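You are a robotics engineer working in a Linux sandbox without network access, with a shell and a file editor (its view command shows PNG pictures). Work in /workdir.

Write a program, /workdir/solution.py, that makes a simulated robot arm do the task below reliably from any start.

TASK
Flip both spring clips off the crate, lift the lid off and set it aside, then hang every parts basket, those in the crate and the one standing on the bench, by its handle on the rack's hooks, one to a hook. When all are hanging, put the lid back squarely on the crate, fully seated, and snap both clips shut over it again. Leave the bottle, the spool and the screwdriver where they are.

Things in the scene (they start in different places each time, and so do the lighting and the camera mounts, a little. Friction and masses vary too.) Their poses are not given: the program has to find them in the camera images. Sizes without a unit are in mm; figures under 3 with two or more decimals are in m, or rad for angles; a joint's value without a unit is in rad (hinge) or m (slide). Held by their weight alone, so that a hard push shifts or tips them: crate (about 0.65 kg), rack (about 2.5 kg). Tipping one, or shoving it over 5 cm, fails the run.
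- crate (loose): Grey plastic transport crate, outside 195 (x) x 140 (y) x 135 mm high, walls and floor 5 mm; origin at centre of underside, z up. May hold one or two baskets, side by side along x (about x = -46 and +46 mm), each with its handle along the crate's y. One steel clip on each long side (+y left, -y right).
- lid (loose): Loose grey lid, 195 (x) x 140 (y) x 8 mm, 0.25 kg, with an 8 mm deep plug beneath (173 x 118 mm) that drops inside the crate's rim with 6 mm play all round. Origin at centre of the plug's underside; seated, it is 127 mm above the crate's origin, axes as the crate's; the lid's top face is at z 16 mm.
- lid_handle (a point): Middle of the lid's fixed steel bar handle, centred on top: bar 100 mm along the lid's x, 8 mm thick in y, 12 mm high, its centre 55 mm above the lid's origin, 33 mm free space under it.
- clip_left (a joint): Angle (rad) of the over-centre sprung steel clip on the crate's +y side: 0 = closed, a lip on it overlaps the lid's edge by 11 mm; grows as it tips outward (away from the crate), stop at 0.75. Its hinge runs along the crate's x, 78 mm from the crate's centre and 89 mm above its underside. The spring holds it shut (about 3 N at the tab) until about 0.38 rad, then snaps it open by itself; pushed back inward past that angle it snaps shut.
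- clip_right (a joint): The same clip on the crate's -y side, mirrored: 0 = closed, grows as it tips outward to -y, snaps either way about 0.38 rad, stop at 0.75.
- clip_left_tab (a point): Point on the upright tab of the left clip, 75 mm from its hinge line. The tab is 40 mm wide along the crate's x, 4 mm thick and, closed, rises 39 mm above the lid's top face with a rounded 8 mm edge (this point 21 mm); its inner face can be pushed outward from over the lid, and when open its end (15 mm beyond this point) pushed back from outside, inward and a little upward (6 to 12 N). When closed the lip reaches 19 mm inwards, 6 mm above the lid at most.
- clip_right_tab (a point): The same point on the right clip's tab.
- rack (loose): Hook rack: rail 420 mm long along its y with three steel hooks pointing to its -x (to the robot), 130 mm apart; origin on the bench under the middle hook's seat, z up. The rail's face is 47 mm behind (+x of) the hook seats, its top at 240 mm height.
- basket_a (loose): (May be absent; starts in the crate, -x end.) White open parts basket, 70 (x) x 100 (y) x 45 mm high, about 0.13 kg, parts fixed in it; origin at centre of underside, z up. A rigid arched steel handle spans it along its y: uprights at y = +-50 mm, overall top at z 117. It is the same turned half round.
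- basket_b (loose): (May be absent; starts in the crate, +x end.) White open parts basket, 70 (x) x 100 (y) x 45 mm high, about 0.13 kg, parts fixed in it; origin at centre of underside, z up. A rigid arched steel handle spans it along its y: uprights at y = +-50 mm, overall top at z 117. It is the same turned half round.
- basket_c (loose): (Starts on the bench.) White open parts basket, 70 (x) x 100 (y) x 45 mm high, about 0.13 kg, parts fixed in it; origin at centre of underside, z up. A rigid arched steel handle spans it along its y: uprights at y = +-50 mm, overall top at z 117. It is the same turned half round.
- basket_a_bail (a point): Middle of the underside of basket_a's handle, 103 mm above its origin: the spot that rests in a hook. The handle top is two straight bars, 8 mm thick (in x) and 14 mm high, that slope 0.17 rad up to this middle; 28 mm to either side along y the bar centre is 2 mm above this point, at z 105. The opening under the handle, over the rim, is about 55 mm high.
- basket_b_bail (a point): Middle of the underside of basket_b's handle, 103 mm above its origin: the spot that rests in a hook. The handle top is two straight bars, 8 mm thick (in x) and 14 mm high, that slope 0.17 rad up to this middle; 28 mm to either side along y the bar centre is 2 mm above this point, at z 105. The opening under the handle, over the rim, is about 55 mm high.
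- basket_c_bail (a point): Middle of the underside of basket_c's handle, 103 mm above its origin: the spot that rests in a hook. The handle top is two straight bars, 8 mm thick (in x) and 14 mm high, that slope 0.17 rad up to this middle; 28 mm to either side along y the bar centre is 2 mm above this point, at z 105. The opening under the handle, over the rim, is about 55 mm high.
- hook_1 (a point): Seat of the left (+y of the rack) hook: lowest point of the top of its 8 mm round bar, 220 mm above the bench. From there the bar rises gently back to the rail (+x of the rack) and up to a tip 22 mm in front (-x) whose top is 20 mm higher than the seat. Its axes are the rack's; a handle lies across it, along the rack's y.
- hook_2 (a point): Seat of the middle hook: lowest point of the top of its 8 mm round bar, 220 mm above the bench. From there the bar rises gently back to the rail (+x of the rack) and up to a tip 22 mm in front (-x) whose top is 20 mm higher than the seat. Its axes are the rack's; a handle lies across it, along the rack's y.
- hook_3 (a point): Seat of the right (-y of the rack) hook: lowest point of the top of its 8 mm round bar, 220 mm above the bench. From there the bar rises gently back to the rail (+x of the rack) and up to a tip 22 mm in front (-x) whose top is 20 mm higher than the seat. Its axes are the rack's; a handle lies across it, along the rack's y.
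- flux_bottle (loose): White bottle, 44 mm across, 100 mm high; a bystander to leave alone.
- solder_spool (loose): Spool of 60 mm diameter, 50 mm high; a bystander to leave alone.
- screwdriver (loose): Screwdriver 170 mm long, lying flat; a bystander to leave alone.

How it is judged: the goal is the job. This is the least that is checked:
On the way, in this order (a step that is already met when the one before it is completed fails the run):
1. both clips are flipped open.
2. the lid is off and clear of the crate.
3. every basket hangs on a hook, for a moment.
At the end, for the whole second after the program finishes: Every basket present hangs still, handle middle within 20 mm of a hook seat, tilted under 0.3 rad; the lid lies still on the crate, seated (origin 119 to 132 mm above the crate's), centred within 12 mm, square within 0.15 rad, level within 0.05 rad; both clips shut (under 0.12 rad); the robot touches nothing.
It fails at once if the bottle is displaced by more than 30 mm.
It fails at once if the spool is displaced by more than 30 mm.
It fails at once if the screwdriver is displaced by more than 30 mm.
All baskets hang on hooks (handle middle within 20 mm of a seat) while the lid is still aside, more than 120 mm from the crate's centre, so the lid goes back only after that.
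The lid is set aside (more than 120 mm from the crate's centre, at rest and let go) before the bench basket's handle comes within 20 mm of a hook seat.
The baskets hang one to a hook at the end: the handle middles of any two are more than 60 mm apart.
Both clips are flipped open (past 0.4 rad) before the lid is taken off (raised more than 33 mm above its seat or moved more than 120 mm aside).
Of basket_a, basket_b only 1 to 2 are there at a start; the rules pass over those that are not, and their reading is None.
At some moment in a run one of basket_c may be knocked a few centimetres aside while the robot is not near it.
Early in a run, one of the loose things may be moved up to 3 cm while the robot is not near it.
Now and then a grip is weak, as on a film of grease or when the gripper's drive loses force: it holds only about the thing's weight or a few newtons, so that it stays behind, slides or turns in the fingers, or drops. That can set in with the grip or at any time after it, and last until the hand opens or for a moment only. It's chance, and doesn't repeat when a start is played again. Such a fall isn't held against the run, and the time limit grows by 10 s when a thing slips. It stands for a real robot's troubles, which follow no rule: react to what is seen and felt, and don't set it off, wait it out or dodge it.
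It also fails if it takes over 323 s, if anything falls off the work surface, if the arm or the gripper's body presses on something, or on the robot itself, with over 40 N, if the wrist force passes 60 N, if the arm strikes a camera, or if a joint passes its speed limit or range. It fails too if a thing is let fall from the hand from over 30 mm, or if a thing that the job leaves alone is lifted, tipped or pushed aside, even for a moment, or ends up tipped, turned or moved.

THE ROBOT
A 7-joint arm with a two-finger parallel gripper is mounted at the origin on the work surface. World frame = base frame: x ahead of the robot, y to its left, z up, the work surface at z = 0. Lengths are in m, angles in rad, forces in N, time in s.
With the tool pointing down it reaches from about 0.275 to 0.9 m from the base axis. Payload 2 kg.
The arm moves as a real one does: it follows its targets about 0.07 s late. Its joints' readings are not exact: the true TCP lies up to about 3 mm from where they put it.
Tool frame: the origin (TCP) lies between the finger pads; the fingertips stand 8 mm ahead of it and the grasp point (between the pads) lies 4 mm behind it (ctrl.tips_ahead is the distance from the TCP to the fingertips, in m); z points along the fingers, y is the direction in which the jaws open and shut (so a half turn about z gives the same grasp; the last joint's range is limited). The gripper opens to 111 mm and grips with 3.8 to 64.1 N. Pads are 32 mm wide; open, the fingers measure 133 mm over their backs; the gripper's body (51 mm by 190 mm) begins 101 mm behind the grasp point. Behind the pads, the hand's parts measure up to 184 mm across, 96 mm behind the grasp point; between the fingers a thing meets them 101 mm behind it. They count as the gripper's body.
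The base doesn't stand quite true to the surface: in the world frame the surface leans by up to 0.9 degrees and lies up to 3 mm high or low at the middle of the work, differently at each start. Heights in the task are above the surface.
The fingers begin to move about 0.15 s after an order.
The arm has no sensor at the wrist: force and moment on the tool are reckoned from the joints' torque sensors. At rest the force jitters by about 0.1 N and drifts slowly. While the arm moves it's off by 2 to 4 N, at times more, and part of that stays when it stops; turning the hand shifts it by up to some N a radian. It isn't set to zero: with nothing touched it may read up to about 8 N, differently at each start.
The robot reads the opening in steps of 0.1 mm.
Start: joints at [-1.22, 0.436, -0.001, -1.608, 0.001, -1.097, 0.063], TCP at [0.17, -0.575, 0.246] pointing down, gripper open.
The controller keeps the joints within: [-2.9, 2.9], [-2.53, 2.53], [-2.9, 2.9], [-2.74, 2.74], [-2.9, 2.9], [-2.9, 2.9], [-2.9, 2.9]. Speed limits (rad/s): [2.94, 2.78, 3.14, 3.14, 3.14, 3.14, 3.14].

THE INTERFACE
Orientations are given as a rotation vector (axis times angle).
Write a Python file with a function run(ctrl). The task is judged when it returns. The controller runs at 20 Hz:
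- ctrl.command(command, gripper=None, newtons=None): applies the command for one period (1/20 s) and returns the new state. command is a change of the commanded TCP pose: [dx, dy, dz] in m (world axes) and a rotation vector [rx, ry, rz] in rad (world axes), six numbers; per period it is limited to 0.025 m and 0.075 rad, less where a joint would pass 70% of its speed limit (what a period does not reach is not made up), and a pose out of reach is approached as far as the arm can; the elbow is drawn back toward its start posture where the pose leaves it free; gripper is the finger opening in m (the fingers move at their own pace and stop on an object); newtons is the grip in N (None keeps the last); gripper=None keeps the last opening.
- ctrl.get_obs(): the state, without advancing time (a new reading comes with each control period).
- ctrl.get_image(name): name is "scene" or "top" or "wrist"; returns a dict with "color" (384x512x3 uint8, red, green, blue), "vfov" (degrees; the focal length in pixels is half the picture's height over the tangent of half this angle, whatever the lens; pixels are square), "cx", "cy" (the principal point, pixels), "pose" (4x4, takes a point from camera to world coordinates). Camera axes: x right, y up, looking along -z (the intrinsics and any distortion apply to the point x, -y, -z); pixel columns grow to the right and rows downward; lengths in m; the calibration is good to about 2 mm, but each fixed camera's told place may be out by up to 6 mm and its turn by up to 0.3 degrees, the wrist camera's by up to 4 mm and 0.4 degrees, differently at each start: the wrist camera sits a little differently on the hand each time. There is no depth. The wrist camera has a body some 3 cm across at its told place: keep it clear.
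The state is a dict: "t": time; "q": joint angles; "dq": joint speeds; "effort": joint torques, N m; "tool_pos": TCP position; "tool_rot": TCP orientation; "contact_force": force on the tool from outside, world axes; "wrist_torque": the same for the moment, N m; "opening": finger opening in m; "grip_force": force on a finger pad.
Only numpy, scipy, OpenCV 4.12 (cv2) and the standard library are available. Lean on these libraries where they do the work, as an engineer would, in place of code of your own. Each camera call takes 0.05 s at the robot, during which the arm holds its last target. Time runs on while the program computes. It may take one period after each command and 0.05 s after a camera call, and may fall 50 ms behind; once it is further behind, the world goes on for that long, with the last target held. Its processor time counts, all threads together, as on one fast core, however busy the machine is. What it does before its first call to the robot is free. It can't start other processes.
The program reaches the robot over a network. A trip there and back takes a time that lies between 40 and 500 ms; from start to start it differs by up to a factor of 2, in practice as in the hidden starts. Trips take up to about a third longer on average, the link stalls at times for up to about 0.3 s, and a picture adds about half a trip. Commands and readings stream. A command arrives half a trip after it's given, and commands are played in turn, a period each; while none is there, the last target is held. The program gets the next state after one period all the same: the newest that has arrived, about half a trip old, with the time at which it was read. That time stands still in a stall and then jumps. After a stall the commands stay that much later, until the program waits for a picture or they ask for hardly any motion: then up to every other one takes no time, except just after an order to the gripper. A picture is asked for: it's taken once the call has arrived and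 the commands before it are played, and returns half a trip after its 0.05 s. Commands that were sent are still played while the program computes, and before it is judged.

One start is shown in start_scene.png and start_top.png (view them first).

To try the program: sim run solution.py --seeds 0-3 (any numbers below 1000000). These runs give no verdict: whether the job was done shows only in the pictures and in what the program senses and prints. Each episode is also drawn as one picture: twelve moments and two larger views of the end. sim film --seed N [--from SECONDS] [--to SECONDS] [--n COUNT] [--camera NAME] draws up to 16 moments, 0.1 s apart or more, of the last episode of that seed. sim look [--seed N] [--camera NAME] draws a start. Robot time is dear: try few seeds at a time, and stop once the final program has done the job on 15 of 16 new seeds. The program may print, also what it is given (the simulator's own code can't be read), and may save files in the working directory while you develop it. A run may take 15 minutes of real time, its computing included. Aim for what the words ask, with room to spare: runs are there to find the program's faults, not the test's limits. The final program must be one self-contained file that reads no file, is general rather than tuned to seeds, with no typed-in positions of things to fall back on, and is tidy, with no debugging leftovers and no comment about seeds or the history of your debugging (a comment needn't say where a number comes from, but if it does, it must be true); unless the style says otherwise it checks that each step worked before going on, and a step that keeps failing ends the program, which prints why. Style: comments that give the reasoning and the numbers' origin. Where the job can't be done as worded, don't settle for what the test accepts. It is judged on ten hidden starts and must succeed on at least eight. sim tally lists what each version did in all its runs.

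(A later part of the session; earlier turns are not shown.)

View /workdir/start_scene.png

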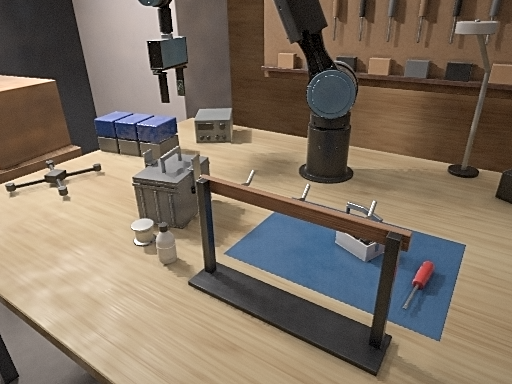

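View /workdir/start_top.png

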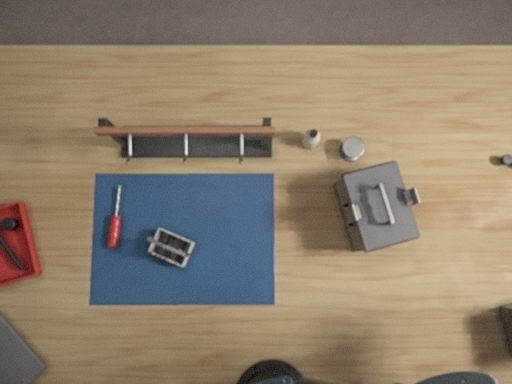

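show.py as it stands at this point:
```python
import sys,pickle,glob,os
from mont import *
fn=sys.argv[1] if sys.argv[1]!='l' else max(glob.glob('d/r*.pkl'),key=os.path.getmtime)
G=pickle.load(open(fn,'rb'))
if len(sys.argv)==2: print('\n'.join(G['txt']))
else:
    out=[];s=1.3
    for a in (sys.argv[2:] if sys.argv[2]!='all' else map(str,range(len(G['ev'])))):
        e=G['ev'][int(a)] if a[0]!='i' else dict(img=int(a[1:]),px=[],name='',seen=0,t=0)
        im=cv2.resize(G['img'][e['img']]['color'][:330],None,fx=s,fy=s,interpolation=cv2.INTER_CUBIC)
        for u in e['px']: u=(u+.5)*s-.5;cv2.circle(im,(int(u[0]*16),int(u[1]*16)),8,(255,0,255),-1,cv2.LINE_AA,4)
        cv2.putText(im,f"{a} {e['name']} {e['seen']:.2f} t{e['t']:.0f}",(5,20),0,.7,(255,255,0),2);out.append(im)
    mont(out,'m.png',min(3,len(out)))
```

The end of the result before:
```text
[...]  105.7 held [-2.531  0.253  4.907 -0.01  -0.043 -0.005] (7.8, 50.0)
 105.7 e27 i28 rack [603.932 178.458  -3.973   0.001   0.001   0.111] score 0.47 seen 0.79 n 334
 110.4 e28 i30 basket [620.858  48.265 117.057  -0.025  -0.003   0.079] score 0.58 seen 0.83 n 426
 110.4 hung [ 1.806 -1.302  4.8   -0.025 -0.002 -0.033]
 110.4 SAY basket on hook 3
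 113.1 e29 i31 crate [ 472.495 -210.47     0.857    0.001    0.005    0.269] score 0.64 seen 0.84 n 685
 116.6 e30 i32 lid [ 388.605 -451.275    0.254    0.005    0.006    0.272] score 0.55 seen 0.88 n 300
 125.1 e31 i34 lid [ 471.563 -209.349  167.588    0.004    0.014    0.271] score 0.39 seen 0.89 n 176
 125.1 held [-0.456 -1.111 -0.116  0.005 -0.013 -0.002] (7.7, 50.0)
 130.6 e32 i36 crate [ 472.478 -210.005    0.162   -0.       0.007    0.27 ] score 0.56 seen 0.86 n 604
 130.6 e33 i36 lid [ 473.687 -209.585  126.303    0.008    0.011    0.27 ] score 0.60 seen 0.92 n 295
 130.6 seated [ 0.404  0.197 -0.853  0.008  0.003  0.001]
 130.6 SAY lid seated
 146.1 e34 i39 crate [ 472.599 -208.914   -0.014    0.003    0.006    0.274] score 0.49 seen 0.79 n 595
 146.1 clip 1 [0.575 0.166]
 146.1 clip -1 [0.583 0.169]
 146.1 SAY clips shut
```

View /workdir/pics/film_3_1.png

```bash
cd /workdir; python3 show.py l 2 3 6 10 13 15 17 20 22 26 28 34
cat > plot.py <<'E'
import sys,pickle,glob,os,numpy as np
np.set_printoptions(precision=1,suppress=True,linewidth=170)
fn=sys.argv[1] if sys.argv[1]!='l' else max(glob.glob('d/r*.pkl'),key=os.path.getmtime)
G=pickle.load(open(fn,'rb'));a,b=map(float,sys.argv[2:4]);k=int(sys.argv[4]) if len(sys.argv)>4 else 1
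for c,o in [s for s in G['st'] if a<=s[1]['t']<=b][::k]: print(f"{o['t']:.2f}",c[:3]*1000,o['tool_pos']*1000,o['contact_force'],f"{o['opening']*1000:.1f} {o['grip_force']:.1f}")
E
python3 plot.py l 34 35.6; echo;python3 plot.py l 47.5 58 4; echo; python3 plot.py l 134 137.5 3
```

View /workdir/m.png

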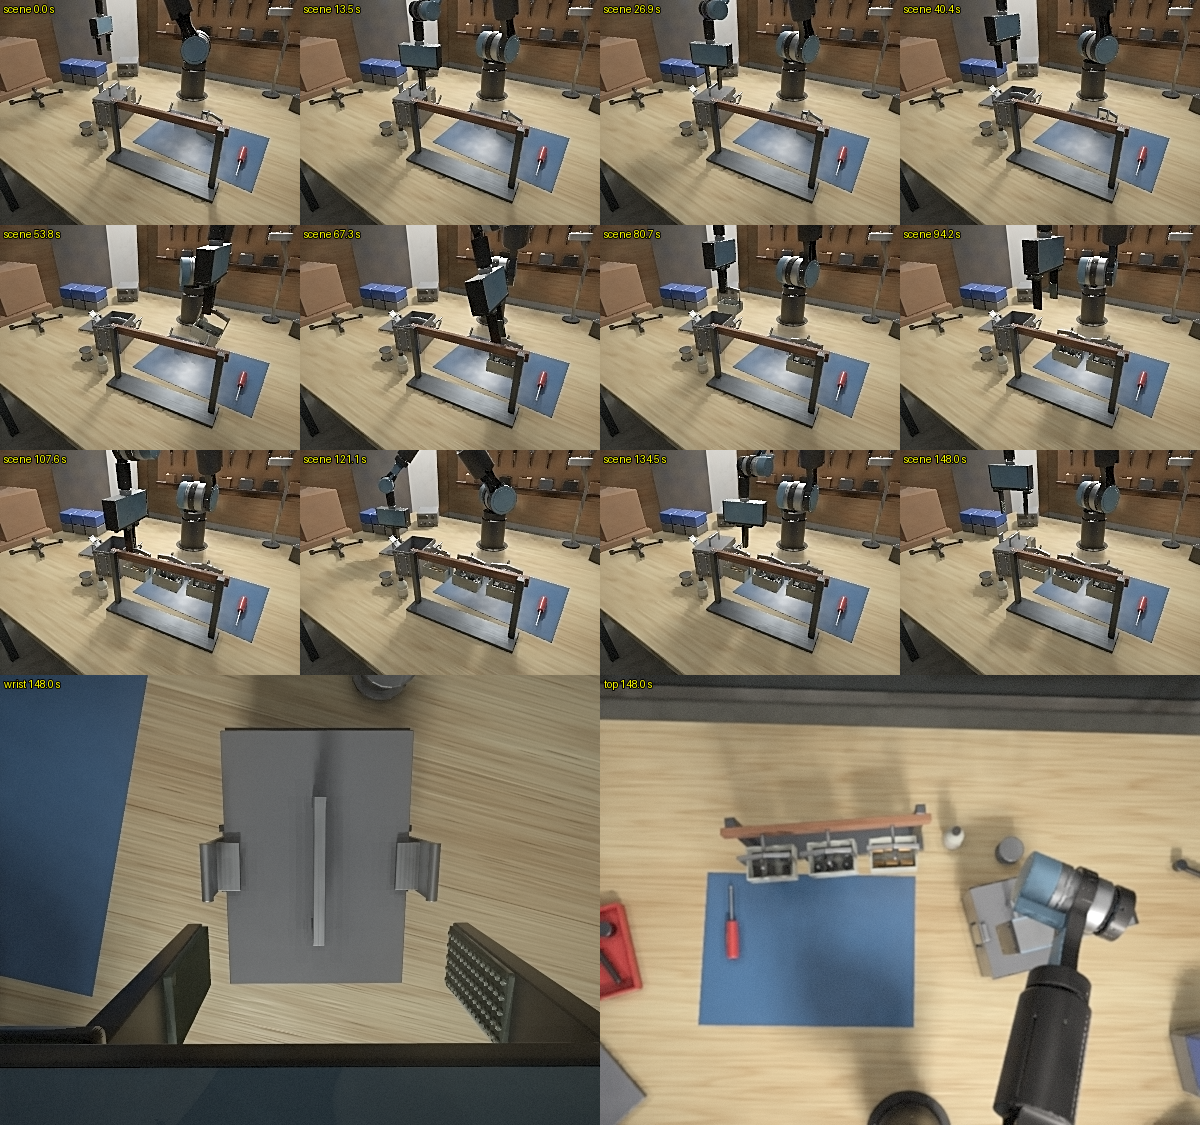

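```text
34.00 [ 0.   0.  -0.5] [ 388.1 -453.    53. ] [ 1.   3.3 -3.4] 7.7 50.0
34.05 [ 0.   0.  -0.5] [ 388.1 -453.    52.5] [ 1.   3.3 -3.5] 7.7 50.0
34.10 [ 0.   0.  -0.5] [ 388.1 -453.    52. ] [ 0.9  3.5 -3.4] 7.7 50.0
34.15 [ 0.   0.  -0.5] [ 388.1 -453.    51.5] [ 1.   3.6 -3.5] 7.7 50.0
34.21 [ 0.   0.  -0.5] [ 388.1 -453.    50.9] [ 0.9  3.5 -3.2] 7.7 50.0
34.25 [ 0.   0.  -0.5] [ 388.1 -452.9   50.5] [ 1.   3.5 -3.2] 7.7 50.0
34.31 [ 0.   0.  -0.5] [ 388.1 -453.    49.9] [ 1.2  3.1 -2.2] 7.7 50.0
34.34 [ 0.   0.  -0.5] [ 388.2 -453.1   49.6] [ 1.4  3.  -0.8] 7.7 50.0
34.40 [ 0.   0.  -0.5] [ 388.4 -453.2   49.2] [2.4 4.1 2.5] 7.7 50.0
34.43 [ 0.   0.  -0.5] [ 388.5 -453.2   49. ] [2.5 4.3 4.8] 7.7 50.0
34.51 [0. 0. 0.] [ 388.7 -453.1   48.7] [ 1.4  6.8 16.8] 7.7 50.0
34.55 [0. 0. 0.] [ 388.7 -453.1   48.7] [ 1.5  8.4 22.3] 7.7 50.0
34.60 [0. 0. 0.] [ 388.7 -453.1   48.7] [ 1.6  8.4 22.4] 7.7 50.0
34.66 [0. 0. 0.] [ 388.7 -453.1   48.6] [ 1.   9.6 29.3] 7.7 49.9
34.71 [0. 0. 0.] [ 388.7 -453.1   48.6] [ 0.5  9.6 29.7] 7.7 49.9
34.76 [0. 0. 0.] [ 388.7 -453.1   48.6] [ 0.5 10.1 30.5] 7.7 49.9
34.80 [0. 0. 0.] [ 388.7 -453.1   48.6] [ 0.5 10.4 31.3] 7.7 49.9
34.85 [0. 0. 0.] [ 388.7 -453.1   48.6] [ 0.3 10.8 32.3] 7.7 49.9
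34.90 [0. 0. 0.] [ 388.9 -453.4   48. ] [ 0.2  3.6 -0.1] 12.4 0.0
34.96 [0. 0. 0.] [ 388.7 -453.5   47.1] [1.3 2.7 0.1] 25.6 0.0
35.00 [0. 0. 0.] [ 388.4 -453.2   46.6] [ 0.9  2.8 -0.1] 36.8 0.0
35.03 [0. 0. 0.] [ 388.2 -453.1   46.3] [ 0.7  3.2 -0.5] 43.4 0.0
35.09 [0. 0. 0.] [ 388.  -453.1   46. ] [ 0.8  3.2 -0.3] 48.1 0.0
35.14 [0. 0. 0.] [ 388.  -453.1   46. ] [ 0.9  3.4 -0.2] 49.3 0.0
35.20 [0. 0. 0.] [ 388.  -453.1   46. ] [ 0.9  3.3 -0.1] 49.8 0.0
35.26 [-0.  -0.   0.1] [ 388.1 -453.1   46. ] [ 0.9  3.3 -0.2] 49.9 0.0
35.30 [-0.1 -0.   0.6] [ 388.1 -453.1   46. ] [ 0.9  3.4 -0.1] 50.0 0.0
35.35 [-0.2 -0.1  1.5] [ 388.1 -453.1   46. ] [ 0.9  3.3 -0.2] 50.0 0.0
35.40 [-0.4 -0.1  2.7] [ 388.1 -453.    45.9] [ 0.8  3.2 -0.2] 50.0 0.0
35.44 [-0.6 -0.2  4. ] [ 388.1 -453.    45.9] [ 0.8  3.2 -0.1] 50.0 0.0
35.50 [-0.8 -0.2  5.3] [ 387.9 -452.8   45.9] [ 1.   3.1 -0.5] 54.8 0.0
35.55 [-1.  -0.3  6.6] [ 387.4 -452.4   46.4] [ 0.9  3.3 -1. ] 65.8 0.0
35.60 [-1.2 -0.3  7.8] [ 386.6 -451.9   48. ] [ 1.1  2.9 -1.6] 79.1 0.0

47.51 [-1.1 -1.8 -3.5] [364.2 249.2 240.1] [-3.2  5.5 -0.7] 110.7 0.0
47.71 [-2.3 -3.7 -7.4] [363.4 246.9 234.7] [-2.4  6.   0.4] 63.1 0.0
47.92 [-2.4 -4.  -7.9] [354.6 233.5 208.6] [-1.9  6.7  0.1] 36.4 0.0
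48.12 [-1.4 -2.3 -4.6] [344.7 217.5 177.5] [-2.4  6.  -0.2] 36.0 0.0
48.32 [-0.2 -0.3 -0.5] [336.4 204.1 151.6] [-2.9  6.  -0.8] 36.0 0.0
48.51 [0. 0. 0.] [334.3 200.2 143.2] [-2.4  6.1 -0.7] 36.0 0.0
48.99 [0. 0. 0.] [334.7 200.7 143.7] [-2.6  6.1 -0.5] 36.0 0.0
49.18 [ 0.  -0.  -2.9] [334.7 200.8 143.6] [-2.6  6.  -0.3] 36.0 0.0
49.40 [ 0.  -0.  -5.6] [336.3 201.4 139.5] [-2.2  5.2 -0.2] 36.0 0.0
49.61 [ 0.  -0.  -2.9] [334.9 200.7 117.7] [-2.6  6.   0.3] 36.0 0.0
49.80 [0. 0. 0.] [333.9 199.8  99.9] [-2.7  4.9 -0.7] 36.0 0.0
49.98 [0. 0. 0.] [334.  199.8  97.8] [-2.9  4.6  0.2] 36.0 0.0
50.20 [0. 0. 0.] [334.7 200.4  98.9] [-3.3  4.6  0.1] 35.6 0.0
50.40 [0. 0. 0.] [335.1 200.7  99.3] [-3.5  4.9 -0.8] 7.8 50.0
50.60 [0. 0. 0.] [335.4 200.5  99. ] [-2.3  3.7  3.4] 7.8 34.6
50.80 [0.  0.  1.5] [335.3 200.6  98.9] [-1.7  3.9  4.1] 7.8 34.4
51.00 [0.  0.  4.3] [333.5 199.7 100. ] [-2.8  5.7 -1.1] 7.8 34.4
51.21 [0. 0. 7.] [333.9 200.1 112.9] [-3.6  5.8 -3.2] 7.8 34.4
51.40 [0.  0.  8.8] [334.3 200.4 136. ] [-3.7  6.1 -2.9] 7.8 34.4
51.60 [0.  0.  9.1] [334.3 200.6 168.4] [-3.2  6.2 -3.2] 7.8 34.4
51.79 [0. 0. 8.] [334.4 200.7 203.6] [-2.6  6.2 -2.7] 7.8 34.4
52.00 [0.  0.  5.7] [334.4 200.8 240.2] [-3.3  5.5 -3. ] 7.8 34.4
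52.18 [0.  0.  2.8] [334.5 200.9 265.9] [-3.2  5.9 -2.2] 7.8 34.4
52.40 [0.  0.  0.5] [334.7 200.7 284.1] [-3.   5.5 -2.5] 7.8 34.4
52.60 [0.5 0.2 0. ] [334.6 200.4 289.3] [-2.9  5.8 -2.3] 7.8 34.4
52.80 [4.8 2.  0.1] [334.8 200.4 289.9] [-3.4  5.8 -2.5] 7.8 34.4
52.98 [9.7 4.  0.2] [343.3 204.3 291.4] [-4.4  5.8 -1.9] 7.8 34.4
53.20 [12.1  4.9  0.3] [375.5 216.3 291.6] [-4.6  6.5 -3.1] 7.8 34.4
53.40 [10.7  4.3  0.2] [420.9 234.6 292. ] [-5.2  5.3 -2.8] 7.8 34.4
53.60 [6.2 2.5 0.1] [467.8 253.9 291.9] [-5.1  5.7 -2.3] 7.8 34.4
53.81 [1.3 0.5 0. ] [503.3 268.  291.8] [-4.7  5.  -1.9] 7.8 34.4
54.00 [0. 0. 0.] [515.4 273.4 292.5] [-4.9  5.  -2.5] 7.8 34.4
54.20 [0. 0. 0.] [515.8 274.1 293.8] [-5.5  5.1 -2.9] 7.8 34.4

134.20 [ 0.  -0.2 -0. ] [429.6 -50.3 151. ] [ 1.6  4.  -1.8] 0.5 0.0
134.35 [ 0.7 -2.6 -0.1] [429.6 -50.3 151. ] [ 1.4  4.  -1.9] 0.5 0.0
134.47 [ 0.3 -1.  -0.1] [430.6 -52.  150.9] [ 1.3  4.6 -1.6] 0.5 0.0
134.63 [ 0. -0.  0.] [432.4 -59.7 150.1] [ 1.5  4.3 -1.5] 0.5 0.0
134.78 [ 0.1 -0.3  0.2] [432.3 -62.8 149.6] [ 1.5  4.6 -1.5] 0.5 0.0
134.94 [ 0.2 -0.6  0.6] [432.2 -62.4 149.8] [ 1.4  4.7 -1.5] 0.5 0.0
135.08 [ 0.3 -1.   0.9] [432.5 -62.9 150.6] [ 1.   4.6 -1.5] 0.5 0.0
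135.24 [ 0.4 -1.4  1.1] [433.3 -64.4 152.6] [ 0.8  4.  -1.8] 0.5 0.0
135.40 [ 0.5 -1.8  1.1] [434.  -67.4 155.7] [ 0.6  6.7 -2.7] 0.5 1.4
135.54 [ 0.5 -1.9  1.1] [435.3 -72.2 159.1] [0.4 7.6 0.5] 0.5 1.9
135.68 [ 0.5 -2.   0.9] [436.9 -77.7 162.5] [1.  8.2 2.4] 0.5 2.2
135.84 [ 0.5 -1.8  0.7] [439.  -84.4 165.9] [1.1 6.3 0.2] 0.5 1.3
136.00 [ 0.4 -1.4  0.4] [440.9 -91.1 169. ] [ 1.4  4.8 -1.7] 0.5 0.3
136.13 [ 0.3 -1.   0.2] [442.1 -95.6 170.6] [ 1.7  4.3 -1.5] 0.5 0.0
136.29 [ 0.1 -0.5  0.1] [443.  -99.5 171.3] [ 1.8  4.4 -1.4] 0.5 0.0
136.45 [ 0.  -0.1  0. ] [ 443.7 -102.   171.7] [ 1.7  4.4 -1.3] 0.5 0.0
136.59 [0.  0.  0.2] [ 444. -103.  172.] [ 1.5  4.5 -1.4] 0.5 0.0
136.73 [0.  0.  3.6] [ 444.  -103.2  172.1] [ 1.2  4.7 -1.6] 0.5 0.0
136.89 [0.  0.  6.3] [ 443.2 -103.4  173.3] [ 1.3  4.8 -2.2] 0.5 0.0
137.05 [0.  0.  4.8] [ 443.1 -103.2  186.6] [ 2.   3.9 -1.6] 0.5 0.0
137.19 [0. 0. 1.] [ 444.4 -103.2  206.4] [ 1.6  3.9 -0.8] 0.5 0.0
137.35 [ 0.  -0.1 -0. ] [ 445.  -103.2  219.9] [2.4 3.3 0. ] 0.5 0.0
137.49 [ 0.6 -2.  -0. ] [ 444.5 -103.1  220.7] [ 2.3  3.7 -0.4] 0.5 0.0
```

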